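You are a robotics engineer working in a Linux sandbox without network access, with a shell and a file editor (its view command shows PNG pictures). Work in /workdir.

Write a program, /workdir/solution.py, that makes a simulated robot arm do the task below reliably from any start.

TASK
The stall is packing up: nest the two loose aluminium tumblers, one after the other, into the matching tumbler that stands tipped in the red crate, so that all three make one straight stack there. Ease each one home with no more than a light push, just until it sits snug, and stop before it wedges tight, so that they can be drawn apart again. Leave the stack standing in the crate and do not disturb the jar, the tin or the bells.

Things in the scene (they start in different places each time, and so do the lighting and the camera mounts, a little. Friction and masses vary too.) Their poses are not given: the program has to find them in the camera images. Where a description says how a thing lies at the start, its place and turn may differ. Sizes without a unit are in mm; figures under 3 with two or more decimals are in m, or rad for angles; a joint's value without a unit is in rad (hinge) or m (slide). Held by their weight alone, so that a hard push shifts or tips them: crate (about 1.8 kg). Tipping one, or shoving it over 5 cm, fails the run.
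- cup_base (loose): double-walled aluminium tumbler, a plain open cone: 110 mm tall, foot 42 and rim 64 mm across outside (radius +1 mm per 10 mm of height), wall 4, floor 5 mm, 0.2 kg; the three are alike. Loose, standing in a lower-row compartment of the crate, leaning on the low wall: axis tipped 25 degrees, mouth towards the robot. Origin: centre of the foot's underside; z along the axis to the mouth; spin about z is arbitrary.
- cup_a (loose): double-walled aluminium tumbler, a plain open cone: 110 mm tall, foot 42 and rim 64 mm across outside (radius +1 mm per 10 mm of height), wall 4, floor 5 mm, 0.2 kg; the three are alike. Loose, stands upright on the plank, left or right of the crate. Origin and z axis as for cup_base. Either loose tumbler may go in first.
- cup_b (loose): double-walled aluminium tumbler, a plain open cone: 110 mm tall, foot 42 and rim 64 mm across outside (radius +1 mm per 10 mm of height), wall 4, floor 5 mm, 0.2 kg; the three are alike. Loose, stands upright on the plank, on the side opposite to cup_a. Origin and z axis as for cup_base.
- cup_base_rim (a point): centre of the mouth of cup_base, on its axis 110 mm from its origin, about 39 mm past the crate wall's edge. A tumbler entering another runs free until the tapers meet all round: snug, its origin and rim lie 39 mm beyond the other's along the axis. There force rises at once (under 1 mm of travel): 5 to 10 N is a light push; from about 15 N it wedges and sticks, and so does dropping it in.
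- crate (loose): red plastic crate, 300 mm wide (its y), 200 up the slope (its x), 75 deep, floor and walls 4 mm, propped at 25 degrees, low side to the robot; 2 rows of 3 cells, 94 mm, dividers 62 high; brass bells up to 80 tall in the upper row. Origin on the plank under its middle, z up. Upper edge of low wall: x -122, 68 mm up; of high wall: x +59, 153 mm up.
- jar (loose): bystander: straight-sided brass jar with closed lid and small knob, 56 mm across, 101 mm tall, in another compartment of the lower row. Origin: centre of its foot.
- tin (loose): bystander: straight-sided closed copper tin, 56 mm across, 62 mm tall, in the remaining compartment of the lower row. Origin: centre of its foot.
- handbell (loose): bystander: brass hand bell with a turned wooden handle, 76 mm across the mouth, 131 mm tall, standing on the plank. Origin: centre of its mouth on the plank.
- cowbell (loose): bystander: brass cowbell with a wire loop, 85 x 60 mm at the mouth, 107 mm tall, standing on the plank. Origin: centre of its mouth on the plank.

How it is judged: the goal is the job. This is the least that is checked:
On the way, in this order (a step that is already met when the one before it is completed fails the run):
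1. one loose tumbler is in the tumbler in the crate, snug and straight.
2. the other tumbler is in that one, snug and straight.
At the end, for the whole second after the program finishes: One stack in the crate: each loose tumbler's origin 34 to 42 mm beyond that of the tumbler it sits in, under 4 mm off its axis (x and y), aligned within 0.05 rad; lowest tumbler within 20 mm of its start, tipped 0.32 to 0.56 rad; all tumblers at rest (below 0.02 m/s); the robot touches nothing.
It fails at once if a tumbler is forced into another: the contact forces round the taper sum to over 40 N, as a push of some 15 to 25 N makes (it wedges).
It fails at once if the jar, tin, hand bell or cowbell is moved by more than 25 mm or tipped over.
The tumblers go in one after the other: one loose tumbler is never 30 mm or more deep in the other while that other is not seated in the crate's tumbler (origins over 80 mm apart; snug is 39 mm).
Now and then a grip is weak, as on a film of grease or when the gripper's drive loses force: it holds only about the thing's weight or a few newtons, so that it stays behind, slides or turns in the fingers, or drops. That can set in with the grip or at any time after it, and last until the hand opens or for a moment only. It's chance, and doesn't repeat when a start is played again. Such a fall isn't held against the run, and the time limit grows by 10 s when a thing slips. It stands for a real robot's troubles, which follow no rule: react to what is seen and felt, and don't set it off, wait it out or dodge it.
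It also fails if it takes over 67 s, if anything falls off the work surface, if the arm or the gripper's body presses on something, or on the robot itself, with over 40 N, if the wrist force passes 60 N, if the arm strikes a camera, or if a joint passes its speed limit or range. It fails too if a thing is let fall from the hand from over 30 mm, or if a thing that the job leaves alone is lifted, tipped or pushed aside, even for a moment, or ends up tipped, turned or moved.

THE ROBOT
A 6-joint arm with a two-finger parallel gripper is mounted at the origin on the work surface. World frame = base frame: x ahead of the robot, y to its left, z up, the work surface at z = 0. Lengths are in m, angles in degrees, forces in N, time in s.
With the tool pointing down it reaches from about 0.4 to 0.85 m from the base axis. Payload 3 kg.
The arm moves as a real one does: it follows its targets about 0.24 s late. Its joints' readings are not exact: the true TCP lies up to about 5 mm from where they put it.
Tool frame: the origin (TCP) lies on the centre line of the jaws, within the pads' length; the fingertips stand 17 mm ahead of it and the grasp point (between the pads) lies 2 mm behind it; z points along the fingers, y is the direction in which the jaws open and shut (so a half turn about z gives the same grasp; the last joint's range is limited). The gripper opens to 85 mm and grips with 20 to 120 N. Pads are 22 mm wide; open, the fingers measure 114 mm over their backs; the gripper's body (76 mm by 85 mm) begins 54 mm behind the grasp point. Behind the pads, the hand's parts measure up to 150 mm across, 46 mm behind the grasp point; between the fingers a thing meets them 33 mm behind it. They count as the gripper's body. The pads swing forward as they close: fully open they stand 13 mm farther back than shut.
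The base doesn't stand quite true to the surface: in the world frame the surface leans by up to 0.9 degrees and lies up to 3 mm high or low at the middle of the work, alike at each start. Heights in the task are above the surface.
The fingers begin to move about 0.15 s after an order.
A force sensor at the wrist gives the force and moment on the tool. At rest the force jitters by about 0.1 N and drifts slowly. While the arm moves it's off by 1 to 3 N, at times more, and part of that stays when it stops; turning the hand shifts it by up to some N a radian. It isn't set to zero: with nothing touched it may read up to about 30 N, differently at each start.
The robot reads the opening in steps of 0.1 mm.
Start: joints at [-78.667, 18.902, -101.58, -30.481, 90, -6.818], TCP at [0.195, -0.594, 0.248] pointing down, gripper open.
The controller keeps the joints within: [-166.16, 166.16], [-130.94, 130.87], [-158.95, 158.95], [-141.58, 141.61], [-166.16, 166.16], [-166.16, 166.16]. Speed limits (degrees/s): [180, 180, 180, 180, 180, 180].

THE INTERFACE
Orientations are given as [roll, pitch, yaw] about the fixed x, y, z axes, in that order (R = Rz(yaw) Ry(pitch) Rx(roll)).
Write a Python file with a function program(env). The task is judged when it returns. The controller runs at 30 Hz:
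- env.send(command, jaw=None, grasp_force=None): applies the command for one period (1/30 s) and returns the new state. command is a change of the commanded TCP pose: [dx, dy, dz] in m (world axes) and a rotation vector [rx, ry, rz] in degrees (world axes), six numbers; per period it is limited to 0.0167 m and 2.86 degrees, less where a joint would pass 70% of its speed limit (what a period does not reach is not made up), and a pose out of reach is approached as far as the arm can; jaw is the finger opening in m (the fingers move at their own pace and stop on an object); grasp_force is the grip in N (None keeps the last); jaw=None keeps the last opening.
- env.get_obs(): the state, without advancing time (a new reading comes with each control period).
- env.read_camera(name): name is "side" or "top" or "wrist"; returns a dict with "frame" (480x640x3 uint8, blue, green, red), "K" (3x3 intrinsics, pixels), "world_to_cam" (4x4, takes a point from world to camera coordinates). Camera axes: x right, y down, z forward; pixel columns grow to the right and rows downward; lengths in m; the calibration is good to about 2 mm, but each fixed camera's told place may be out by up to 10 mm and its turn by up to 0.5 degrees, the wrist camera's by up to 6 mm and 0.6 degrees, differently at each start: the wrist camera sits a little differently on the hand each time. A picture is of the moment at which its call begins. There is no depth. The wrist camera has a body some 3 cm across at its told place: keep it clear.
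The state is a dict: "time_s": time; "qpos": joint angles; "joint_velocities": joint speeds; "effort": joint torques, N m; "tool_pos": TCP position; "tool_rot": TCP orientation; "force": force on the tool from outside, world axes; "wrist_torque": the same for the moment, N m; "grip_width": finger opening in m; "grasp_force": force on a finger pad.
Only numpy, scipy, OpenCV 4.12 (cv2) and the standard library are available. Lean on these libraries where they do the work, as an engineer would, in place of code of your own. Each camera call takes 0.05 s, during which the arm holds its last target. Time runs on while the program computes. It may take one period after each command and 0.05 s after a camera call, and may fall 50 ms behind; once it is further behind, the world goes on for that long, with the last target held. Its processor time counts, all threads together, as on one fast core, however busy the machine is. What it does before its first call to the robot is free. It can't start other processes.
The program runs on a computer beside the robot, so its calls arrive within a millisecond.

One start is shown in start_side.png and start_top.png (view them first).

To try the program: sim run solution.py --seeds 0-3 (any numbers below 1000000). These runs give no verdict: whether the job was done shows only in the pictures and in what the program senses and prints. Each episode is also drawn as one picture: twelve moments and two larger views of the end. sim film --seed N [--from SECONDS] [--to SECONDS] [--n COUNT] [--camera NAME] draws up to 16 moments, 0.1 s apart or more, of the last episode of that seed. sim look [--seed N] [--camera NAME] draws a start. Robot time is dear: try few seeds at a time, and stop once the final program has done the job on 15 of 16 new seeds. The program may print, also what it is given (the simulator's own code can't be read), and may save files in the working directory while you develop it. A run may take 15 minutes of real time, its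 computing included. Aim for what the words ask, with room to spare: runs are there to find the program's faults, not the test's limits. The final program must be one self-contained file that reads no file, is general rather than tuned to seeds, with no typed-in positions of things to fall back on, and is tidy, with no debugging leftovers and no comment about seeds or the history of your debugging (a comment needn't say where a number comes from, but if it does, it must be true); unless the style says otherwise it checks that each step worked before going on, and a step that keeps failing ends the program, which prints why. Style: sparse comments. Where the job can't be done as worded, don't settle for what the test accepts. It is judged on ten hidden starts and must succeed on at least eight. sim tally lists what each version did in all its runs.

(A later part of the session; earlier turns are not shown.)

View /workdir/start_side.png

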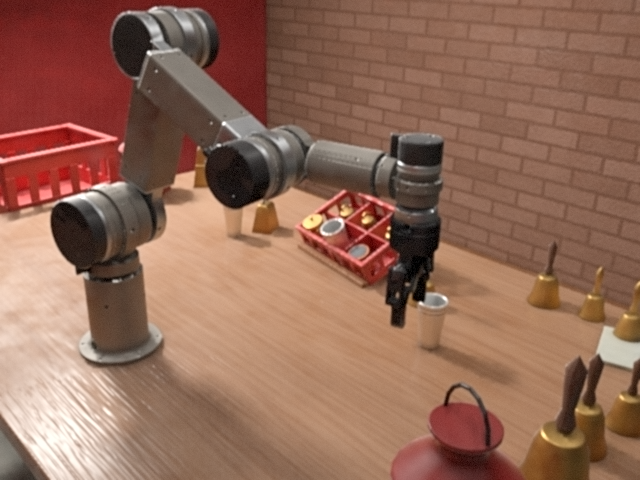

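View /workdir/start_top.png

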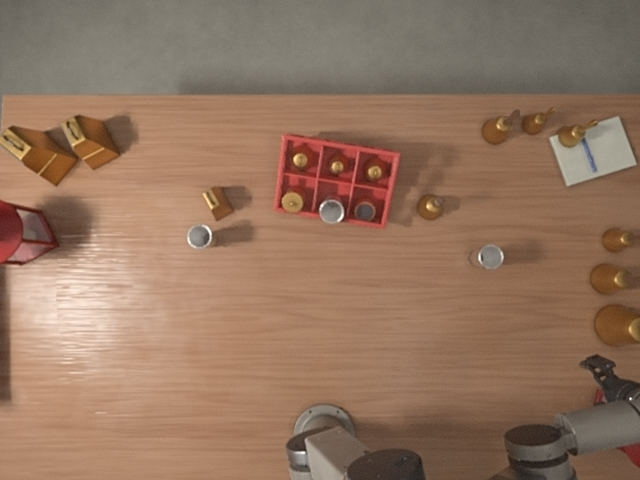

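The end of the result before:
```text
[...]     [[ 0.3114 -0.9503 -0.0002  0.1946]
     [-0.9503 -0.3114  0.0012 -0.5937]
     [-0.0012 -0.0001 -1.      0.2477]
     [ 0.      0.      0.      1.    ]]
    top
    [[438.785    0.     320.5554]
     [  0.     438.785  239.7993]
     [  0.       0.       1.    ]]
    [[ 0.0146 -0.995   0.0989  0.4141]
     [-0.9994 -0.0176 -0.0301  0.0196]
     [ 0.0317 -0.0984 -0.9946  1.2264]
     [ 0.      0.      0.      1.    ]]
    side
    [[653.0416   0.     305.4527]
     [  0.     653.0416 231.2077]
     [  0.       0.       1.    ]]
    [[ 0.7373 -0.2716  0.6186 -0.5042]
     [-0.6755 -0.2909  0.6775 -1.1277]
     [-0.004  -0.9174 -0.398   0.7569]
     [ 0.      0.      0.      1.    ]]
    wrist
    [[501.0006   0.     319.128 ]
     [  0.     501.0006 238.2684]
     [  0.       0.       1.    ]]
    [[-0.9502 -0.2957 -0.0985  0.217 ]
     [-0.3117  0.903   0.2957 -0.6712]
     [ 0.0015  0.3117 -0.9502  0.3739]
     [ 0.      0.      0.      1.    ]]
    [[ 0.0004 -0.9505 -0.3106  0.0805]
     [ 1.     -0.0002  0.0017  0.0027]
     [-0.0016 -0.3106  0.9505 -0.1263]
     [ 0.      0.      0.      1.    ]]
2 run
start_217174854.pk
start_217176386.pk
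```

```bash
cd /workdir; for s in $(seq 5 20); do sim look --seed $s --camera top >/dev/null; done; python3 -c "
import cv2,numpy as np
I=[cv2.resize(cv2.imread(f'pics/look_{i}.png')[120:320,120:540],None,fx=1.2,fy=1.2,interpolation=cv2.INTER_CUBIC) for i in range(6,22)]
cv2.imwrite('m.png',np.vstack([np.hstack(I[i:i+3]) for i in range(0,15,3)]))"
```

View /workdir/m.png

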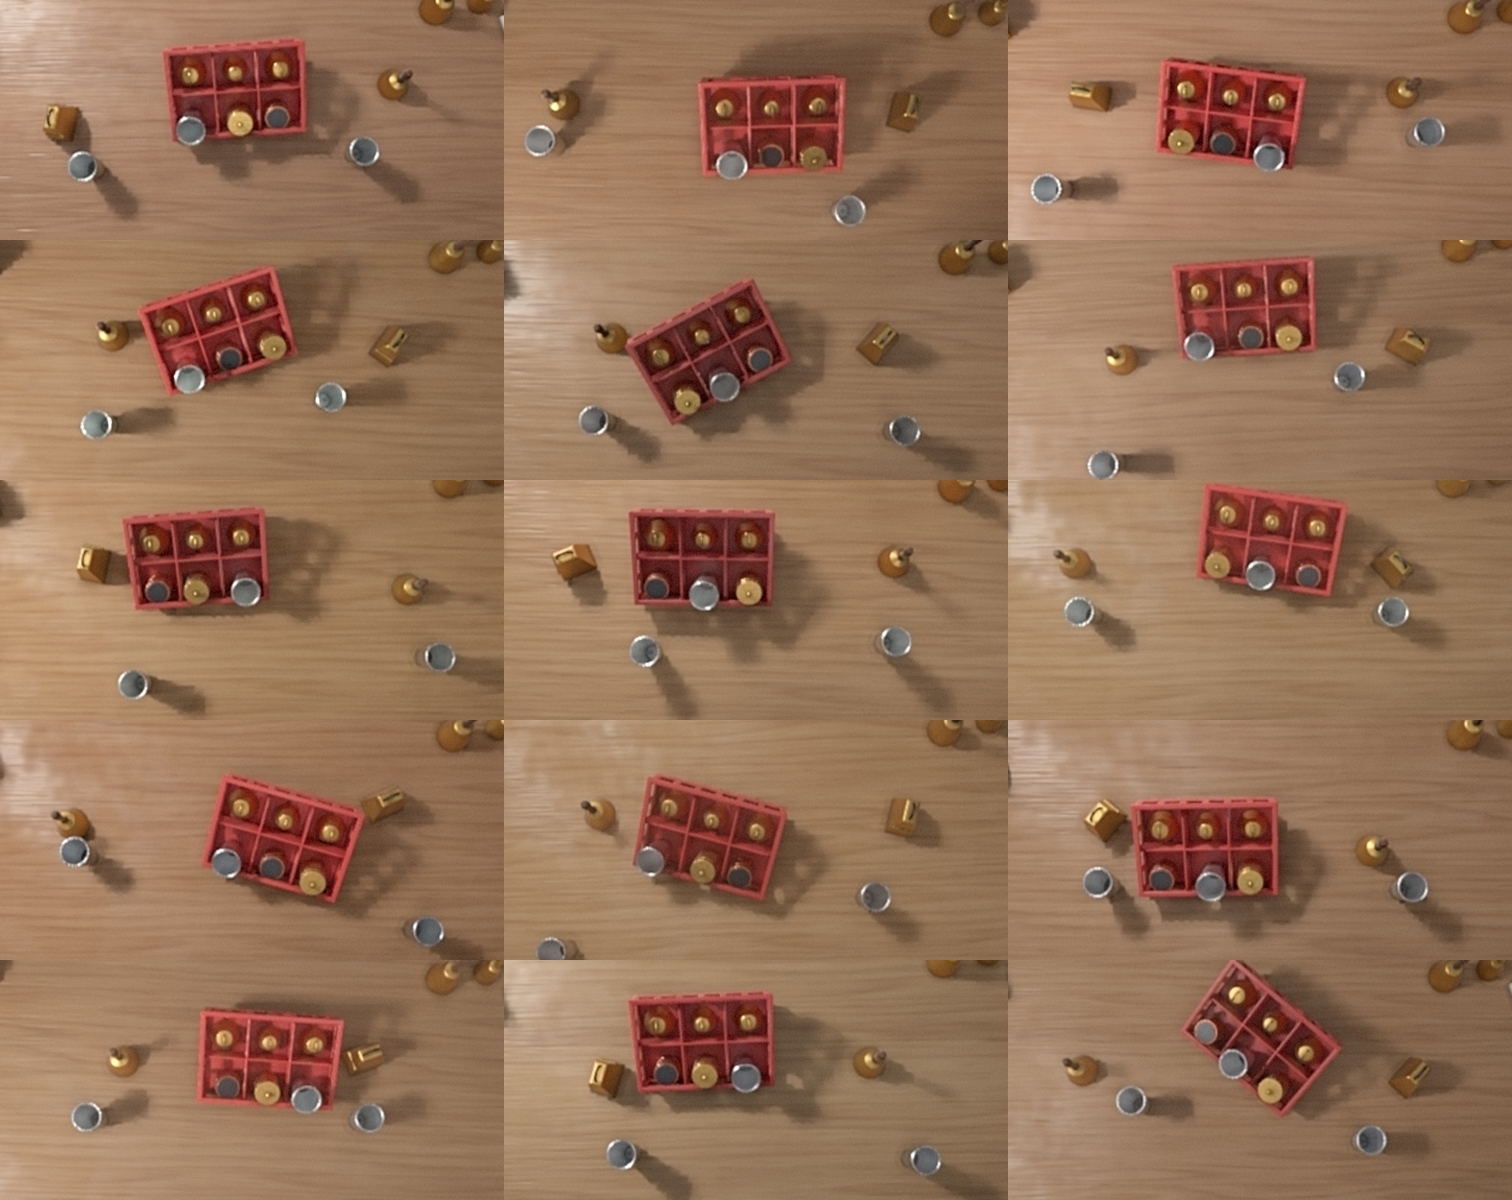

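```bash
cd /workdir; cat > lib.py <<'E'
import cv2
import numpy as np
from scipy.optimize import least_squares
from scipy.spatial.transform import Rotation as Rot
from scipy.ndimage import map_coordinates
cv2.setNumThreads(1)
DT=1/30
UP=np.array([0,0,1.])
TILT=np.radians(25)
def unit(v): return v/np.linalg.norm(v)
def project(cam,P):
    T=cam['world_to_cam']; q=(P@T[:3,:3].T+T[:3,3])@cam['K'].T
    return q[...,:2]/q[...,2:]
GRID=0.002; X0,Y0=0.2,-0.62; NX,NY=330,620
def plan_view(cam,z):
    x,y=np.meshgrid(X0+GRID*np.arange(NX),Y0+GRID*np.arange(NY),indexing='ij')
    uv=project(cam,np.stack([x,y,np.full_like(x,z)],-1)).astype(np.float32)
    return cv2.remap(cam['frame'],uv[...,0],uv[...,1],cv2.INTER_LINEAR,borderMode=cv2.BORDER_REPLICATE).astype(np.float32)+1
def crate_corners(x,y,yaw):
    c=np.array([[a,b,h] for a,h in [(-.122,.068),(.059,.153),(.0906,.085),(-.0903,0)] for b in (-.15,.15)])
    return Rot.from_euler('z',yaw).apply(c)+[x,y,0]
def backproject(cam,uv,z):
    T=np.linalg.inv(cam['world_to_cam']); d=T[:3,:3]@np.linalg.solve(cam['K'],[uv[0],uv[1],1])
    return T[:3,3]+d*(z-T[2,3])/d[2]
def find_crate(cam):
    b,g,r=cv2.split(cv2.GaussianBlur(cam['frame'],(3,3),0).astype(np.float32)+1)
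    red=((g<0.56*r)&(b>0.8*g)&(r>45)).astype(np.uint8)
    red=cv2.morphologyEx(red,cv2.MORPH_OPEN,np.ones((2,2),np.uint8),anchor=(0,0)) if 0 else red
    best=None
    for c in cv2.findContours(red,cv2.RETR_EXTERNAL,cv2.CHAIN_APPROX_NONE)[0]:
        if len(c)<150: continue
        hull=cv2.convexHull(c); 
        if cv2.contourArea(hull)<4000: continue
        ang=np.linspace(0,2*np.pi,48,endpoint=False); dirs=np.c_[np.cos(ang),np.sin(ang)].T
        sup=(hull[:,0]@dirs).max(0)+.5
        p=backproject(cam,hull[:,0].mean(0),.1)
        if abs(p[1])>.45 or not .3<p[0]<.9: continue
        for y0 in (-.5,.5):
            f=least_squares(lambda v:(project(cam,crate_corners(*v))@dirs).max(0)-sup,[p[0],p[1],y0],loss='soft_l1',max_nfev=20)
            if best is None or f.cost<best.cost: best=f
    return best
def cup_score(cam,z):
    im=plan_view(cam,z)
    grey=np.clip((im[...,0]/im[...,2]-.65)/.3,0,1)
    d=np.hypot(*np.mgrid[-24:25,-24:25])*GRID
    disc=(d<.031).astype(np.float32); ring=((d>.035)&(d<.046)).astype(np.float32)
    edge=((d>.025)&(d<.031)).astype(np.float32)
    return cv2.filter2D(grey,-1,.5*disc/disc.sum()+.5*edge/edge.sum()-ring/ring.sum())
def peaks(s,n):
    s=s.copy();out=[]
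    for _ in range(n):
        _,v,_,(j,i)=cv2.minMaxLoc(s); out.append((v,np.array([X0+GRID*i,Y0+GRID*j]))); cv2.circle(s,(j,i),25,-1,-1)
    return out
def tool_R(axis,yaw):
    """Tool pointing against axis"""
    t=np.cross(UP,axis); s=np.linalg.norm(t)
    return Rot.from_rotvec(t/max(s,1e-9)*np.arctan2(s,axis[2]))*Rot.from_euler('xyz',[np.pi,0,yaw])
E
cat > t1.py <<'E'
from lib import *
import pickle,glob,time
c=pickle.load(open(sorted(glob.glob('d/start*'))[1],'rb'))['top']
np.set_printoptions(precision=3,suppress=True)
for i in [1,2,3,4]+list(range(6,22)):
    c['frame']=cv2.imread(f'pics/look_{i}.png')
    t=time.time();f=find_crate(c);P=peaks(cup_score(c,.112),5)
    R=Rot.from_euler('z',f.x[2])
    print(i,f.x,round(f.cost,1),[(round(v,2),R.inv().apply([*(p-f.x[:2]),0])[:2]) for v,p in P],round(time.time()-t,2))
E
python3 t1.py | sed 's/array//g'
```

```text
1 [0.647 0.146 0.353] 27.4 [(0.86, ([-0.064,  0.292])), (0.85, ([-0.286, -0.259])), (0.84, ([-0.103, -0.005])), (0.46, ([-0.142, -0.764])), (0.27, ([-0.075,  0.076]))] 0.26
2 [ 0.596  0.005 -0.148] 28.4 [(0.91, ([ 0.028, -0.284])), (0.87, ([-0.15 ,  0.302])), (0.81, ([-0.106,  0.104])), (0.26, ([-0.073,  0.   ])), (0.04, ([0.018, 0.501]))] 0.12
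3 [ 0.681 -0.034 -0.255] 14.1 [(0.83, ([-0.026, -0.356])), (0.83, ([-0.109, -0.094])), (0.81, ([-0.196,  0.359])), (0.23, ([-0.076, -0.005])), (0.17, ([ 0.271, -0.514]))] 0.12
4 [ 0.642  0.005 -0.3  ] 12.5 [(0.82, ([-0.113, -0.409])), (0.81, ([-0.326,  0.243])), (0.78, ([-0.107, -0.001])), (0.43, ([ 0.292, -0.56 ])), (0.25, ([-0.074,  0.089]))] 0.11
6 [0.67  0.    0.072] 14.2 [(0.89, ([-0.174, -0.267])), (0.88, ([-0.168,  0.345])), (0.84, ([-0.107,  0.106])), (0.38, ([ 0.083, -0.628])), (0.24, ([-0.072, -0.081]))] 0.11
7 [ 0.592 -0.071  0.052] 26.8 [(0.83, ([-0.033,  0.507])), (0.77, ([-0.214, -0.154])), (0.75, ([-0.105,  0.094])), (0.23, ([ 0.144, -0.558])), (0.06, ([-0.071,  0.016]))] 0.12
8 [ 0.617  0.031 -0.115] 18.6 [(0.87, ([-0.233,  0.369])), (0.86, ([-0.009, -0.439])), (0.85, ([-0.106, -0.098])), (0.27, ([-0.074,  0.003])), (0.08, ([-0.183,  0.528]))] 0.12
9 [0.669 0.045 0.333] 16.0 [(0.88, ([-0.135,  0.316])), (0.88, ([-0.24 , -0.183])), (0.83, ([-0.106,  0.095])), (0.23, ([-0.124, -0.661])), (0.23, ([-0.075, -0.007]))] 0.11
10 [0.619 0.076 0.506] 18.5 [(0.81, ([-0.106,  0.01 ])), (0.76, ([-0.373, -0.287])), (0.76, ([-0.034,  0.291])), (0.26, ([-0.075, -0.087])), (0.19, ([0.434, 0.29 ]))] 0.11
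11 [ 0.724 -0.003  0.063] 73.7 [(0.89, ([-0.19 , -0.214])), (0.8, ([-0.108,  0.108])), (0.8, ([-0.353,  0.326])), (0.22, ([-0.111,  0.002])), (0.09, ([-0.213,  0.571]))] 0.11
12 [0.697 0.088 0.082] 26.9 [(0.84, ([-0.106, -0.1  ])), (0.79, ([-0.29 ,  0.156])), (0.77, ([-0.28 , -0.507])), (0.24, ([-0.077,  0.086])), (0.1, ([0.028, 0.529]))] 0.12
13 [ 0.698  0.085 -0.009] 11.2 [(0.89, ([-0.108, -0.006])), (0.87, ([-0.231,  0.119])), (0.87, ([-0.2  , -0.425])), (0.26, ([-0.078,  0.093])), (0.05, ([0.15 , 0.445]))] 0.11
14 [ 0.741 -0.059 -0.137] 9.3 [(0.87, ([-0.145, -0.288])), (0.84, ([-0.108,  0.01 ])), (0.83, ([-0.244,  0.387])), (0.21, ([-0.077, -0.092])), (0.2, ([-0.002,  0.592]))] 0.12
15 [ 0.607 -0.106 -0.263] 32.9 [(0.91, ([-0.171,  0.426])), (0.9, ([-0.131, -0.355])), (0.81, ([-0.107,  0.103])), (0.24, ([-0.074,  0.009])), (0.21, ([0.008, 0.631]))] 0.11
16 [ 0.608  0.064 -0.261] 85.5 [(0.68, ([-0.05 , -0.382])), (0.66, ([-0.35 ,  0.256])), (0.58, ([-0.107,  0.108])), (0.38, ([ 0.359, -0.612])), (0.1, ([-0.102, -0.075]))] 0.11
17 [0.582 0.081 0.018] 29.4 [(0.88, ([-0.108, -0.443])), (0.88, ([-0.092,  0.236])), (0.84, ([-0.104, -0.007])), (0.24, ([-0.07 ,  0.096])), (0.14, ([0.284, 0.458]))] 0.11
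18 [ 0.651 -0.072 -0.055] 18.6 [(0.85, ([-0.174,  0.385])), (0.85, ([-0.136, -0.224])), (0.85, ([-0.106, -0.086])), (0.39, ([ 0.145, -0.541])), (0.17, ([-0.108,  0.09 ]))] 0.11
19 [0.688 0.084 0.05 ] 8.2 [(0.91, ([-0.107, -0.09 ])), (0.89, ([-0.261,  0.184])), (0.87, ([-0.302, -0.469])), (0.35, ([ 0.091, -0.709])), (0.25, ([-0.076,  0.078]))] 0.11
20 [ 0.692 -0.051 -0.706] 49.6 [(0.89, ([-0.038, -0.325])), (0.89, ([-0.106,  0.008])), (0.85, ([-0.312,  0.122])), (0.45, ([ 0.438, -0.374])), (0.28, ([-0.08 ,  0.094]))] 0.11
21 [ 0.638 -0.018 -0.177] 21.8 [(0.82, ([-0.34 ,  0.244])), (0.79, ([-0.106,  0.096])), (0.63, ([-0.097, -0.365])), (0.48, ([ 0.234, -0.57 ])), (0.23, ([ 0.185, -0.577]))] 0.11
```

```bash
cd /workdir; cat > arm.py <<'E'
class Arm:
    def __init__(s,env):
        s.env=env; s.obs=env.get_obs(); s.p=s.pos.copy(); s.R=s.rot; s.log=[]
    @property
    def pos(s): return np.asarray(s.obs['tool_pos'])
    @property
    def rot(s): return Rot.from_euler('xyz',s.obs['tool_rot'],degrees=True)
    def step(s,p=None,R=None,**k):
        p=s.p if p is None else p; R=s.R if R is None else R
        s.obs=s.env.send(np.r_[p-s.p,(R*s.R.inv()).as_rotvec(degrees=True)],**k); s.p,s.R=p,R
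        s.log.append(dict(s.obs,cp=p,cR=R.as_rotvec()))
    def wait(s,t,**k):
        for _ in range(round(t/DT)): s.step(**k)
    def move(s,p,R=None,v=.3,w=55):
        p0,R0=s.p,s.R; R=R0 if R is None else R; rv=(R*R0.inv()).as_rotvec()
        n=int(max(np.linalg.norm(p-p0)/v,np.degrees(np.linalg.norm(rv))/w,.3)*1.5/DT)+1
        for i in range(1,n+1):
            u=i/n;u=u*u*(3-2*u); s.step(p0+u*(p-p0),Rot.from_rotvec(u*rv)*R0)
E
cat lib.py arm.py > p1.py; cat >> p1.py <<'E'
import pickle
np.set_printoptions(precision=4,suppress=True)
def program(env):
    A=Arm(env); S=[]
    def snap(tag):
        A.wait(.6); S.append((tag,A.obs,env.read_camera('wrist'))); print(tag,A.obs['time_s'],A.pos-A.p,A.obs['qpos'],A.obs['force'],A.obs['grip_width'])
    top=env.read_camera('top'); f=find_crate(top); P=[p for v,p in peaks(cup_score(top,.112),3)]
    P.sort(key=lambda p:np.linalg.norm(p-f.x[:2])); base=np.r_[P[0],.117]; cups=sorted(P[1:],key=lambda p:p[1])
    ax=Rot.from_euler('z',f.x[2]).apply([-np.sin(TILT),0,np.cos(TILT)])
    snap('start')
    c=np.r_[cups[0],.11]
    for yaw in (-90,0,90):
        A.move(c+[0,0,.1],tool_R(UP,np.radians(yaw))); snap('cup')
    A.move(c+[0,0,.05],tool_R(UP,np.radians(90))); snap('cup')
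    A.move(c+[0,0,.15])
    for yaw,d in ((90,.15),(0,.1),(-90,.1),(-90,.05)):
        A.move(base+d*ax,tool_R(ax,np.radians(yaw)+f.x[2]*.5)); snap('base')
    for j in (.064,.03,0):
        A.wait(.5,jaw=j); snap('jaw')
    pickle.dump(dict(S=S,top=top,base=base,ax=ax,cups=cups,log=A.log),open('d/a_%d.pk'%(f.x[0]*1e4),'wb'))
E
sim run p1.py --seeds 2-3; ls d pics | head -40
```

```text
seed 2: ran (26.72 s)
  peaks (forces smoothed over 0.04 s; joint_speed as a share of its limit): {'wrist_N': 1.82, 'joint_speed': 0.3}
  printed:
    start 0.65 [-0.  0.  0.] [ -78.6765   18.9297 -101.6015  -30.4626   90.0001   -6.8177] [-0.2542 -2.5685 -9.9644] 0.08534599999999999
    cup 3.8667 [ 0.0001 -0.0001  0.0007] [ -30.5329   21.9792 -105.3098  -37.3356   89.9999   59.4579] [-0.444  -3.1843 -9.4244] 0.08534599999999999
    cup 6.9833 [ 0.0001 -0.0002  0.0006] [ -30.5159   22.0003 -105.2842  -37.3161   89.9277  -30.5171] [-0.4909 -1.4462 -9.9647] 0.08534599999999999
    cup 10.1 [0.0002 0.0004 0.0003] [ -30.5158   22.001  -105.2852  -37.2632   90.0799 -120.5406] [ -1.9286  -1.5856 -10.4957] 0.08534599999999999
    cup 11.2167 [0.0005 0.0002 0.001 ] [ -30.5164   27.453  -108.3387  -45.7786   90.0801 -120.5673] [-1.8818 -1.3588 -9.6965] 0.08534599999999999
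    base 14.5667 [ 0.0002 -0.0003  0.0007] [  15.3958    5.0318 -148.9291  -86.9858   80.0099  -72.1434] [ -1.8741  -1.1598 -10.2759] 0.08534599999999999
    base 17.6833 [-0.0001 -0.0002  0.0004] [  14.248    20.1766 -148.2941 -101.6839   80.3122   16.7418] [ -0.7337  -1.4586 -10.1583] 0.08534599999999999
    base 20.8 [ 0.0001 -0.0002 -0.0001] [  14.2294   20.1805 -148.2102 -101.4904   80.3404  106.7745] [-0.8377 -2.95   -9.6991] 0.08534599999999999
    base 21.9167 [ 0.     -0.0002  0.0009] [  13.122    33.7507 -145.2844 -112.3502   80.7346  105.8001] [-0.4806 -3.353  -9.398 ] 0.08534599999999999
    jaw 23.0667 [ 0.0001 -0.0002  0.0006] [  13.1075   33.8588 -145.2696 -112.4564   80.7554  105.7386] [-0.656  -3.158  -9.5395] 0.06394
    jaw 24.2167 [ 0.0001 -0.0002  0.0006] [  13.1076   33.8592 -145.2695 -112.4564   80.7548  105.7382] [-0.7571 -3.1594 -9.432 ] 0.030024
    jaw 25.3667 [ 0.0001 -0.0002  0.0006] [  13.1077   33.859  -145.27   -112.4559   80.7548  105.7378] [-0.7471 -3.2396 -9.3655] 0.0
seed 3: ran (25.58 s)
  peaks (forces smoothed over 0.04 s; joint_speed as a share of its limit): {'wrist_N': 2.07, 'joint_speed': 0.34}
  printed:
    start 0.65 [-0. -0.  0.] [ -78.6771   18.93   -101.601   -30.463    90.0003   -6.8182] [3.1582 0.1056 0.4225] 0.08534599999999999
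    cup 3.3667 [ 0.     -0.0002  0.0007] [-41.394   28.1432 -95.4639 -33.6693  89.9999  48.5949] [ 3.2562 -0.6532 -0.0152] 0.08534599999999999
    cup 6.4833 [ 0.0001 -0.0002  0.0006] [-41.374   28.1726 -95.4301 -33.6452  89.9289 -41.3733] [2.131  0.3301 0.4293] 0.08534599999999999
    cup 9.6 [0.0005 0.0001 0.0008] [ -41.3738   28.1722  -95.3462  -33.5127   90.0813 -131.3906] [ 1.4797 -1.2967  0.1281] 0.08534599999999999
    cup 10.7167 [0.0005 0.0001 0.001 ] [ -41.3738   33.0023  -98.353   -41.3268   90.0814 -131.4178] [ 1.861  -1.2061 -0.1966] 0.08534599999999999
    base 13.4333 [ 0.0004 -0.0006  0.0009] [ -21.4522    7.3162 -148.7666  -90.9126   93.1332 -103.6766] [ 2.2057 -1.2151 -0.3951] 0.08534599999999999
    base 16.55 [-0.0001 -0.0001  0.0004] [ -20.9843   22.364  -147.2107 -104.457    92.845   -13.2629] [ 2.2226 -0.0103 -0.0411] 0.08534599999999999
    base 19.6667 [0.0004 0.     0.0008] [ -20.9159   22.3694 -147.1409 -104.4603   92.7521   76.7706] [ 3.2365 -0.534   0.4722] 0.08534599999999999
    base 20.7833 [ 0.     -0.0002  0.0008] [ -20.6174   35.3673 -143.374  -113.5901   92.6135   77.0951] [ 3.2817 -0.5982  0.4727] 0.08534599999999999
    jaw 21.9333 [ 0.0001 -0.0002  0.0006] [ -20.6146   35.457  -143.3545 -113.6834   92.6131   77.0966] [ 3.4347 -0.4201  0.771 ] 0.06394
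    jaw 23.0833 [ 0.0001 -0.0002  0.0006] [ -20.6142   35.4572 -143.3547 -113.6833   92.6137   77.0968] [ 3.5243 -0.3146  0.5244] 0.030024
    jaw 24.2333 [ 0.0001 -0.0002  0.0006] [ -20.6147   35.4575 -143.3548 -113.6837   92.6138   77.0967] [ 3.5428 -0.2018  0.4606] 0.0
seed 2 drawn, picture: /workdir/pics/film_4_2.png
seed 3 drawn, picture: /workdir/pics/film_4_3.png
2 run
d:
a_5886.pk
a_6585.pk
start_217174854.pk
start_217176386.pk

pics:
film_4_2.png
film_4_3.png
look_1.png
look_10.png
look_11.png
look_12.png
look_13.png
look_14.png
look_15.png
look_16.png
look_17.png
look_18.png
look_19.png
look_2.png
look_20.png
look_21.png
look_3.png
look_4.png
look_5.png
look_6.png
look_7.png
look_8.png
look_9.png
```

```bash
cd /workdir; python3 -c "
import cv2,numpy as np,pickle
D=pickle.load(open('d/a_5886.pk','rb'));E=pickle.load(open('d/a_6585.pk','rb'))
I=[D['S'][i][2]['frame'] for i in (1,2,4,5,6,8,9,11)]+[E['S'][8][2]['frame']]
cv2.imwrite('m.png',np.vstack([np.hstack(I[i:i+3]) for i in range(0,9,3)]))"
```

View /workdir/m.png

View /workdir/pics/film_4_2.png

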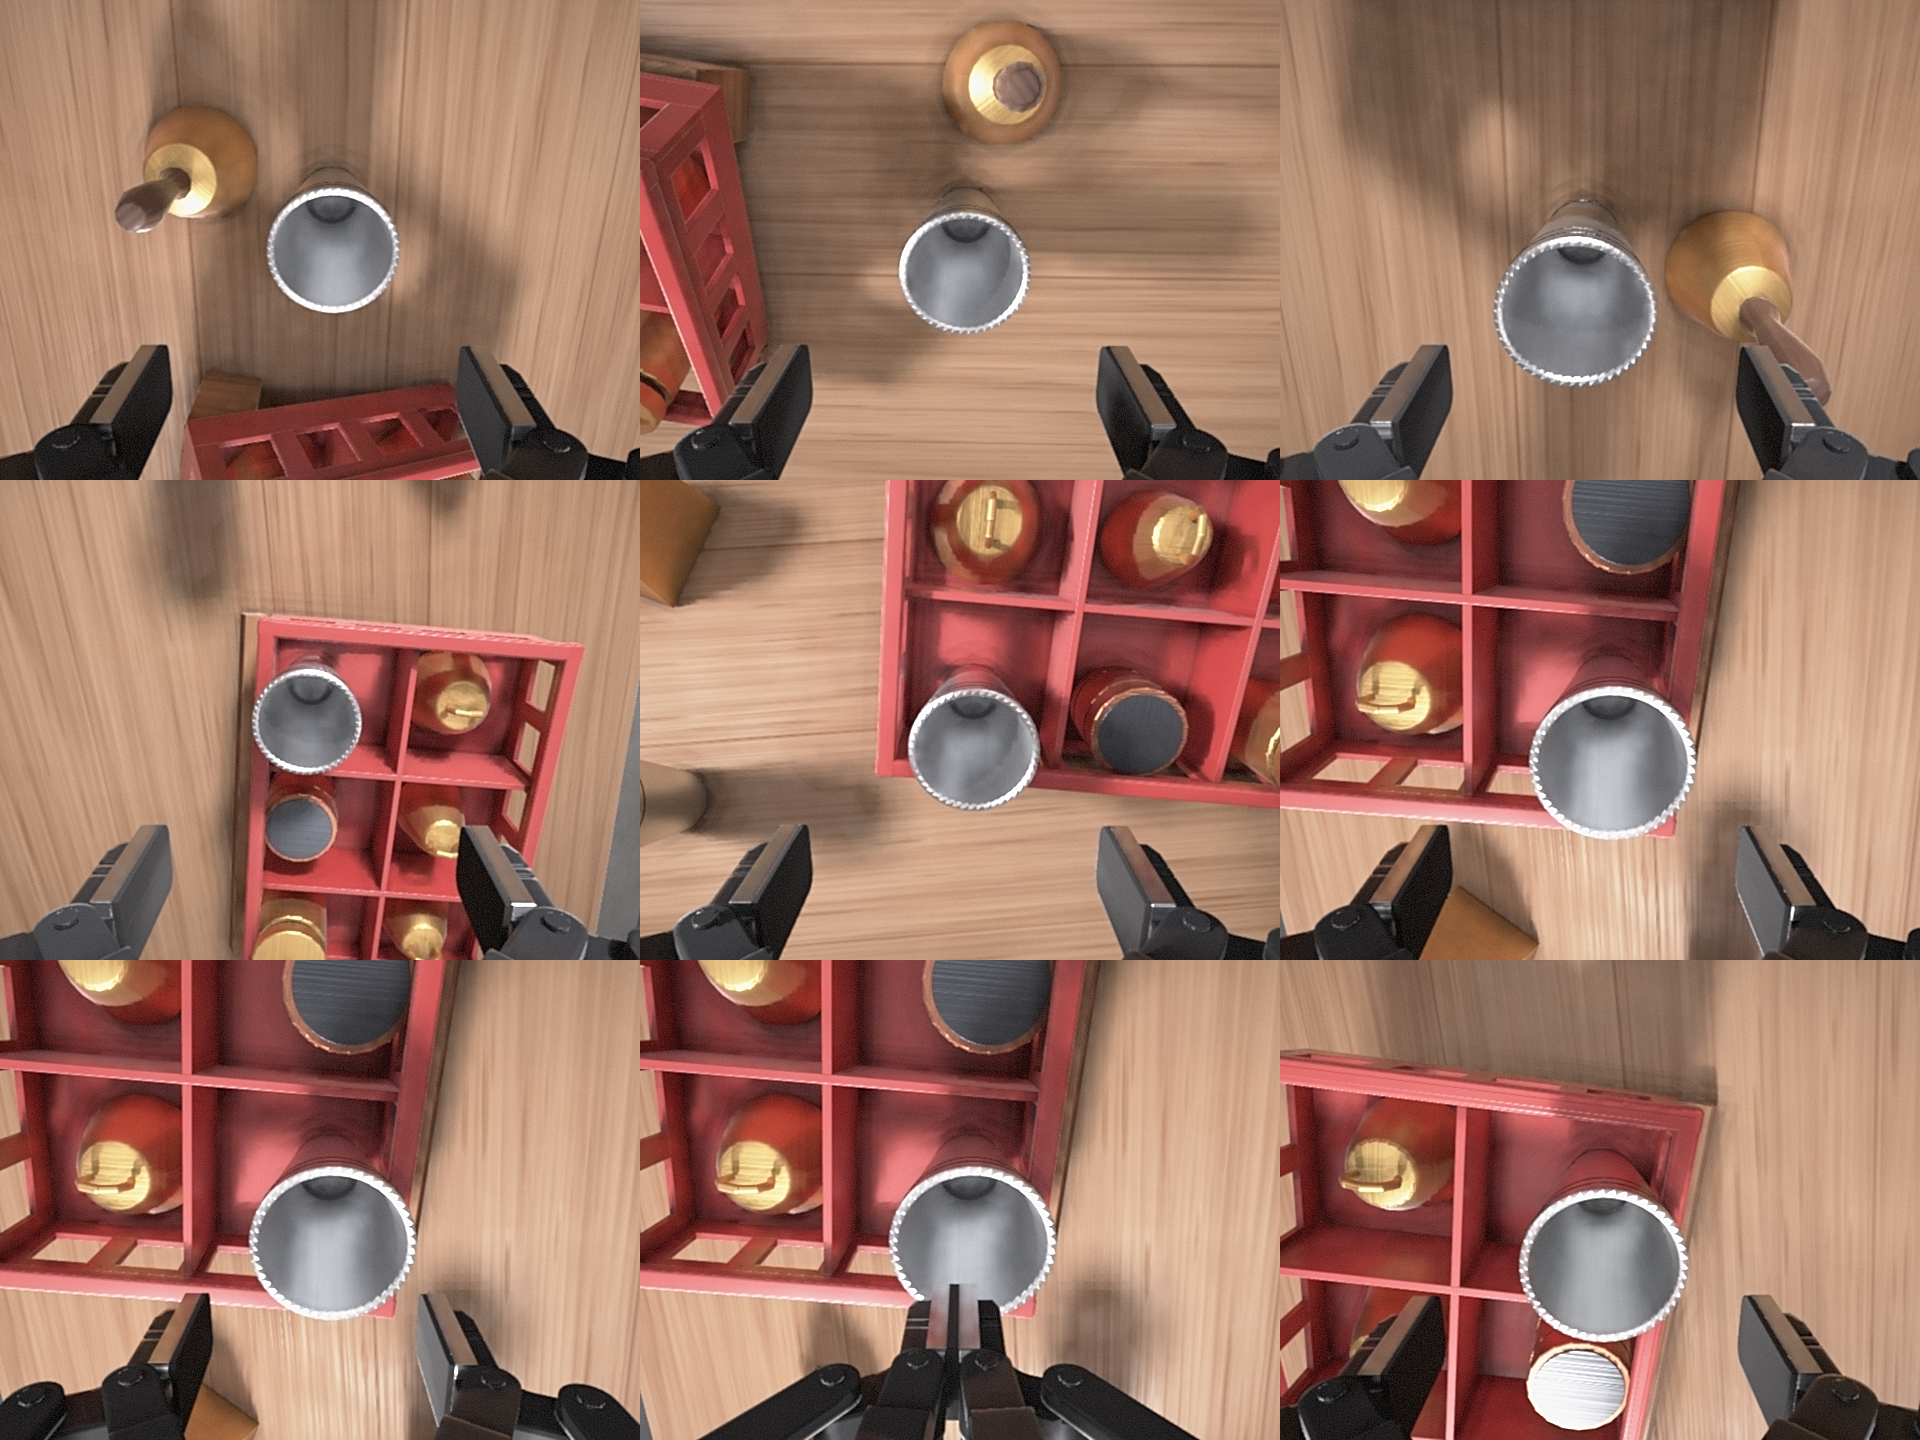

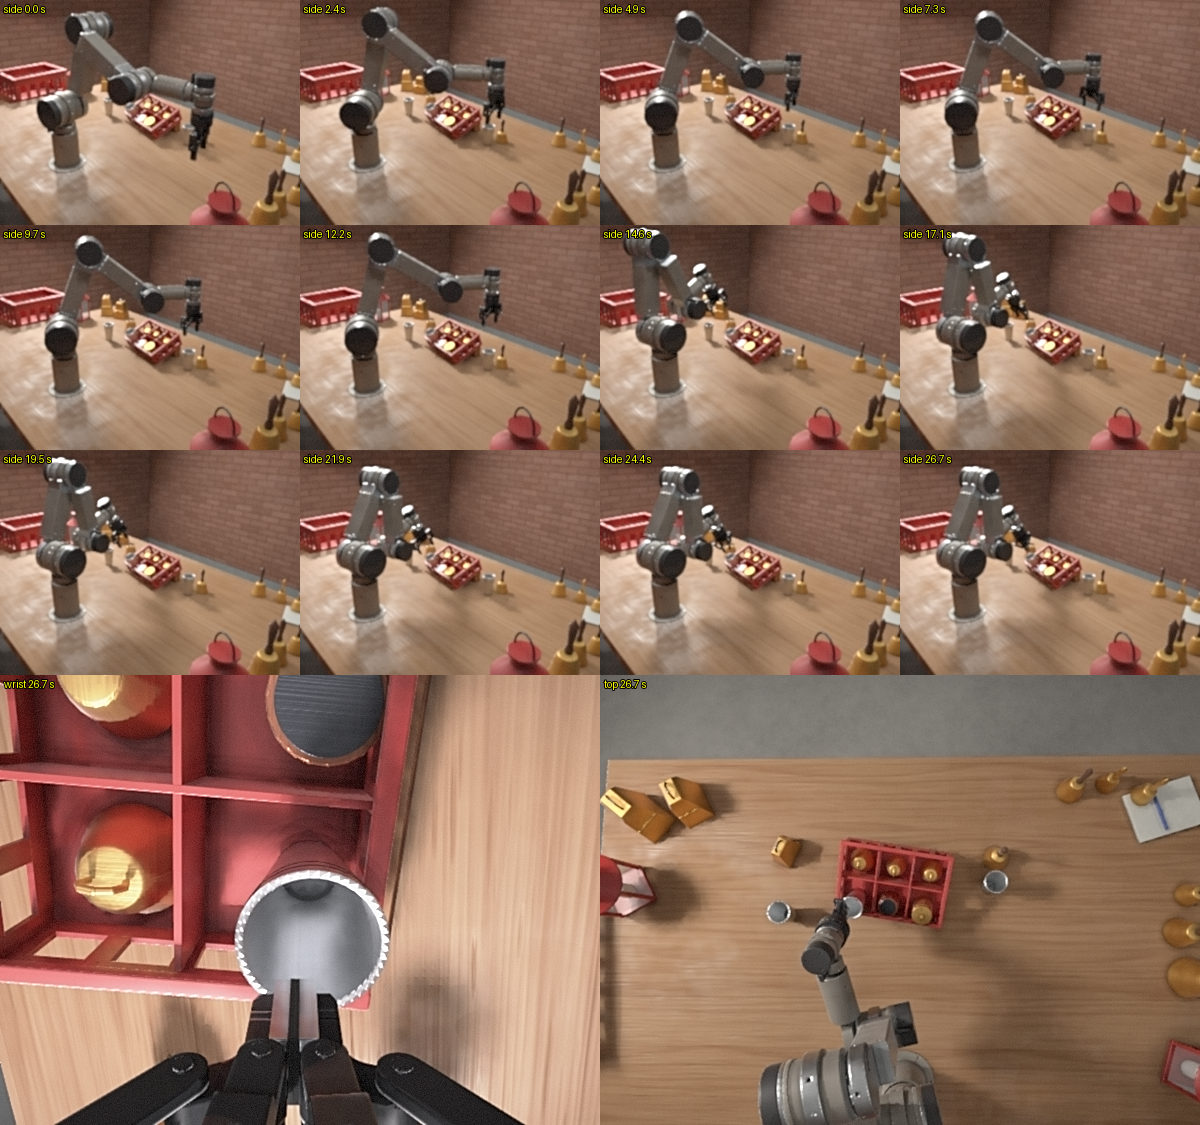

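```bash
cd /workdir; python3 -c "
import cv2,numpy as np,pickle
D=pickle.load(open('d/a_5886.pk','rb'));E=pickle.load(open('d/a_6585.pk','rb'))
z=lambda im,x,y:cv2.resize(im[y:y+200,x:x+200],None,fx=3.2,fy=3.2,interpolation=cv2.INTER_CUBIC)
f=lambda D,i:D['S'][i][2]['frame']
I=[z(f(D,4),195,210),z(f(D,8),230,180),z(f(E,8),225,200),z(f(D,0),30,280),z(f(D,0),420,280),z(f(E,1),420,280)]
cv2.imwrite('m.png',np.vstack([np.hstack(I[i:i+3]) for i in range(0,6,3)]))"
```

View /workdir/m.png

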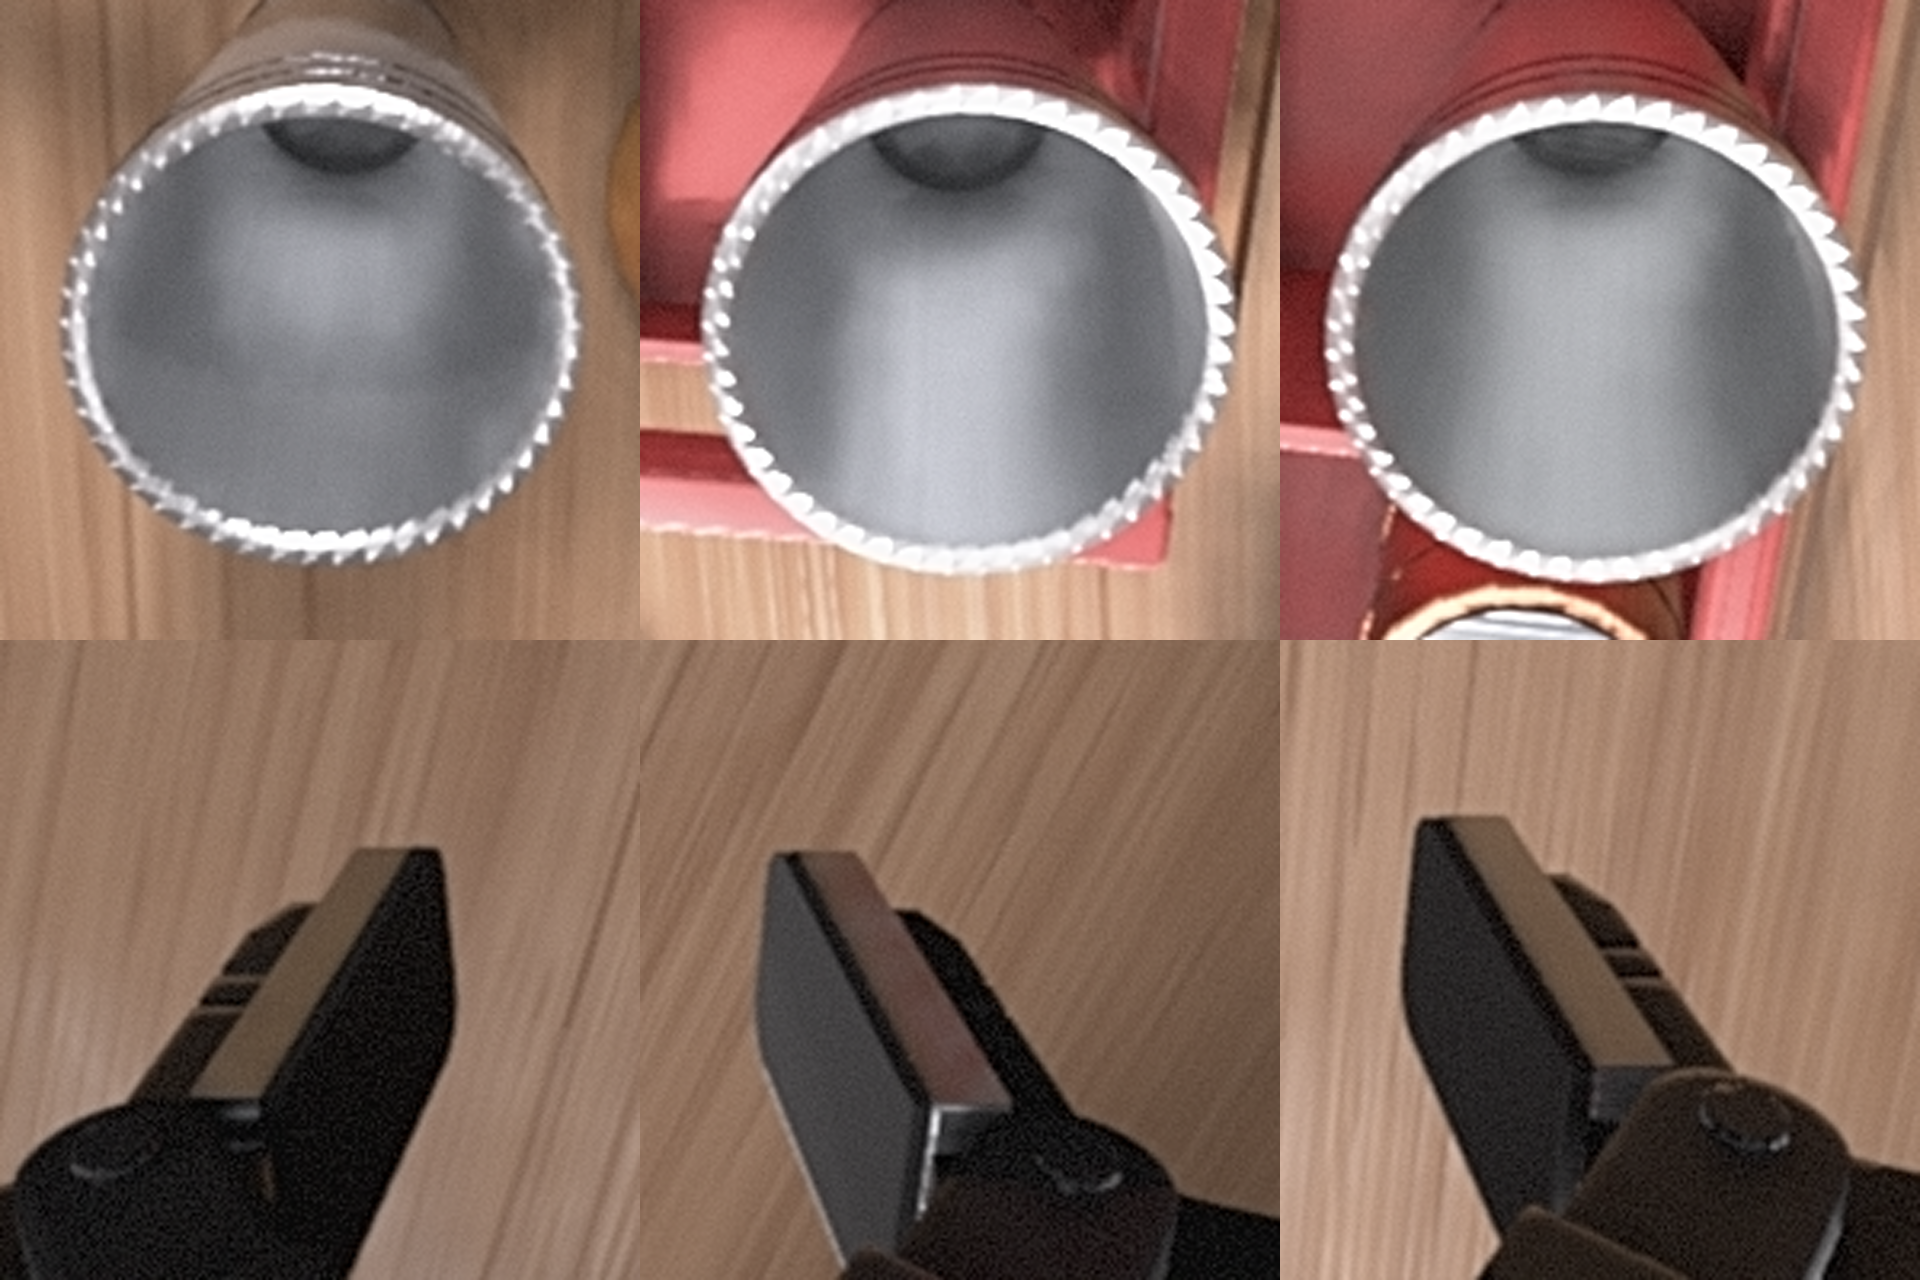

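```bash
cd /workdir; cat > vis.py <<'E'
from lib import *
RIM_R=.030
def basis(n):
    u=unit(np.cross(n,[0,1,0]) if abs(n[1])<.9 else np.cross(n,[1,0,0])); return u,np.cross(n,u)
def sample(cam,P):
    uv=project(cam,P).astype(np.float32)
    return cv2.remap(cam['frame'],uv[...,0],uv[...,1],cv2.INTER_LINEAR).astype(np.float32)
def locate_rim(cam,c,n,reach):
    u,v=basis(n); m=int(reach*1000)+40
    a,b=np.mgrid[-m:m+1,-m:m+1]*1e-3
    im=sample(cam,c+a[...,None]*u+b[...,None]*v)+1
    grey=np.clip((im[...,0]/im[...,2]-.7)/.25,0,1)
    d=np.hypot(*np.mgrid[-40:41,-40:41])
    band=lambda lo,hi:((d>=lo)&(d<hi)).astype(np.float32)/((d>=lo)&(d<hi)).sum()
    s=cv2.filter2D(grey,-1,band(20,31)-band(34,40))+cv2.filter2D(im[...,0]/255,-1,band(28,32)-band(22,26))
    _,best,_,(j,i)=cv2.minMaxLoc(s[40:-40,40:-40])
    return c+(i+40-m)*1e-3*u+(j+40-m)*1e-3*v
def rim_points(cam,c,n,span):
    u,v=basis(n); th=(np.arange(288)+.5)*2*np.pi/288; step=2e-4; k=int((span+.0042)/step)
    r=RIM_R+step*np.arange(-k,k+1)
    ray=np.cos(th)[:,None]*u+np.sin(th)[:,None]*v
    im=sample(cam,c+r[None,:,None]*ray[:,None]).reshape(48,6,-1,3).mean(1)
    kern=np.r_[-np.ones(10),np.ones(21)*20/21,-np.ones(10)][None]/20
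    s=cv2.filter2D(np.log(im[...,0]+20),-1,kern)[:,20:-20]
    i=s.argmax(1); ok=(s.max(1)>.06)&(i>0)&(i<s.shape[1]-1)
    ray=ray.reshape(48,6,3).mean(1); ray/=np.linalg.norm(ray,axis=1)[:,None]
    P=c+r[20+i][:,None]*ray
    uv=project(cam,c+(RIM_R+span)*ray)
    ok&=(uv[:,0]>4)&(uv[:,0]<635)&(uv[:,1]>4)&(uv[:,1]<475)
    return P[ok]
def eye(cam): T=cam['world_to_cam']; return -T[:3,:3].T@T[:3,3]
def ring_error(o,d,c,n):
    return np.linalg.norm(o+d*(((c-o)@n)/(d@n))[:,None]-c,axis=1)-RIM_R
def fit_rim(cam,c,n,reach=.025,free=False):
    c=locate_rim(cam,c,n,reach); o=eye(cam)
    for span in (.005,.003,.002):
        d=rim_points(cam,c,n,span)-o
        if len(d)<15: return None
        u,v=basis(n); fr=free and span<.005
        nn=lambda x:unit(n+x[3]*u*.03+x[4]*v*.03) if fr else n
        f=least_squares(lambda x:ring_error(o,d,c+x[:3]*1e-3,nn(x))*1e3,np.zeros(5 if fr else 3),loss='cauchy',f_scale=.3,max_nfev=15)
        c=c+f.x[:3]*1e-3; n=nn(f.x)
    return c,n,int((abs(f.fun)<.5).sum()),np.median(abs(f.fun))
def pose(o):
    T=np.eye(4);T[:3,:3]=Rot.from_euler('xyz',o['tool_rot'],degrees=True).as_matrix();T[:3,3]=o['tool_pos'];return T
E
cat > t2.py <<'E'
from vis import *
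import pickle,glob,time
np.set_printoptions(precision=1,suppress=True)
for fn in glob.glob('d/a_*'):
    D=pickle.load(open(fn,'rb')); print(fn,D['ax']*100)
    A=[];b=[]
    for tag,o,cam in D['S'][1:9]:
        c,n=(np.r_[D['cups'][0],.11],UP) if tag=='cup' else (D['base'],D['ax'])
        t=time.time();r=fit_rim(cam,c,n);t=time.time()-t;r2=fit_rim(cam,c,n,free=True)
        print(tag,r[0]*1e3,r[2],round(r[3],2),'|',r2[0]*1e3,r2[1]*100,r2[2],round(r2[3],2),round(t,3))
        k=tag=='base';R=pose(o)[:3,:3]; A.append(np.hstack([np.eye(3)*(1-k),np.eye(3)*k,-R[:,:2]]));b.append(r[0])
    x=np.linalg.lstsq(np.vstack(A),np.hstack(b),rcond=None)[0];print(x*1e3,'\n',(np.vstack(A)@x-np.hstack(b)).reshape(-1,3).T*1e3)
    tag,o,cam=D['S'][0]; T=pose(o); cam=dict(cam,world_to_cam=cam['world_to_cam']@T)
    print(project(cam,np.array([[x,y,.004] for y in(-.0427,.0427) for x in (.011,-.011)])))
E
python3 t2.py
```

```text
d/a_5886.pk [-41.7   6.7  90.6]
cup [ 560.4 -249.7  110.7] 48 0.02 | [ 560.5 -249.7  110.6] [  1.1   0.  100. ] 48 0.01 0.08
cup [ 558.3 -255.9  110.6] 44 0.01 | [ 557.9 -255.8  109.7] [ 2.5  2.4 99.9] 48 0.18 0.071
cup [ 564.2 -258.2  110.7] 48 0.19 | [ 564.2 -258.3  110.3] [  0.3   0.8 100. ] 48 0.16 0.069
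cup [ 564.  -258.   110.9] 42 0.16 | [ 564.1 -259.1  108.3] [-0.7  4.3 99.9] 44 0.16 0.073
base [495.  138.3 117.8] 47 0.17 | [495.2 138.  117. ] [-42.7   8.8  90. ] 48 0.1 0.071
base [490.1 140.2 112.6] 39 0.24 | [490.1 140.6 113.9] [-43.6  13.2  89. ] 46 0.17 0.079
base [492.6 146.5 114.1] 43 0.01 | [492.1 146.3 114.9] [-42.    8.7  90.3] 43 0.04 0.071
base [492.6 146.7 114.7] 46 0.16 | [492.6 146.7 114.7] [-42.4   6.6  90.3] 46 0.04 0.072
[ 562.3 -253.9  110.7  493.9  142.3  115.5    4.2   -2. ] 
 [[-0.1 -0.2  0.   0.3  0.4 -0.2 -0.1 -0.1]
 [ 0.  -0.   0.1 -0.1 -0.3  0.4  0.1 -0.1]
 [-0.   0.1  0.  -0.2 -1.4  1.2  0.4 -0.2]]
[[161.7 326.5]
 [168.8 391.4]
 [455.9 326.4]
 [449.7 391.2]]
d/a_6585.pk [-41.   10.4  90.6]
cup [ 542.5 -379.1  116.8] 45 0.18 | [ 542.5 -379.6  118.4] [ 1.3  3.1 99.9] 44 0.01 0.073
cup [ 543.9 -378.5  116.6] 44 0.17 | [ 543.7 -378.4  116. ] [  1.6   0.9 100. ] 44 0.04 0.069
cup [ 543.2 -377.   117. ] 37 0.23 | [ 543.6 -376.3  120.6] [ 1.8 -6.9 99.7] 46 0.13 0.084
cup [ 543.2 -377.2  115.5] 37 0.28 | [ 543.3 -378.3  112.2] [ 0.7  6.  99.8] 35 0.18 0.084
base [ 526.8 -102.8  120.9] 45 0.16 | [ 527.2 -103.1  119.9] [-40.5  13.5  90.5] 46 0.17 0.069
base [ 527.5 -103.9  119.9] 42 0.2 | [ 527.7 -103.8  120. ] [-41.3  16.1  89.6] 45 0.13 0.069
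base [ 526.4 -104.   120.1] 48 0.01 | [ 526.1 -104.   120.6] [-41.5  11.5  90.3] 48 0.01 0.071
base [ 526.3 -103.9  120.3] 47 0.02 | [ 526.1 -104.   120.6] [-40.8  11.   90.6] 47 0.02 0.074
[ 542.9 -378.1  116.5  526.7 -103.4  120.2   -0.8   -0.3] 
 [[ 0.1 -0.2  0.1  0.   0.3 -0.2 -0.1 -0. ]
 [ 0.2  0.1 -0.2 -0.1  0.2  0.2 -0.2 -0.2]
 [-0.3 -0.1 -0.6  1.  -0.6  0.7  0.  -0.2]]
[[161.8 326.5]
 [168.8 391.3]
 [455.9 326.3]
 [449.8 391.2]]
```

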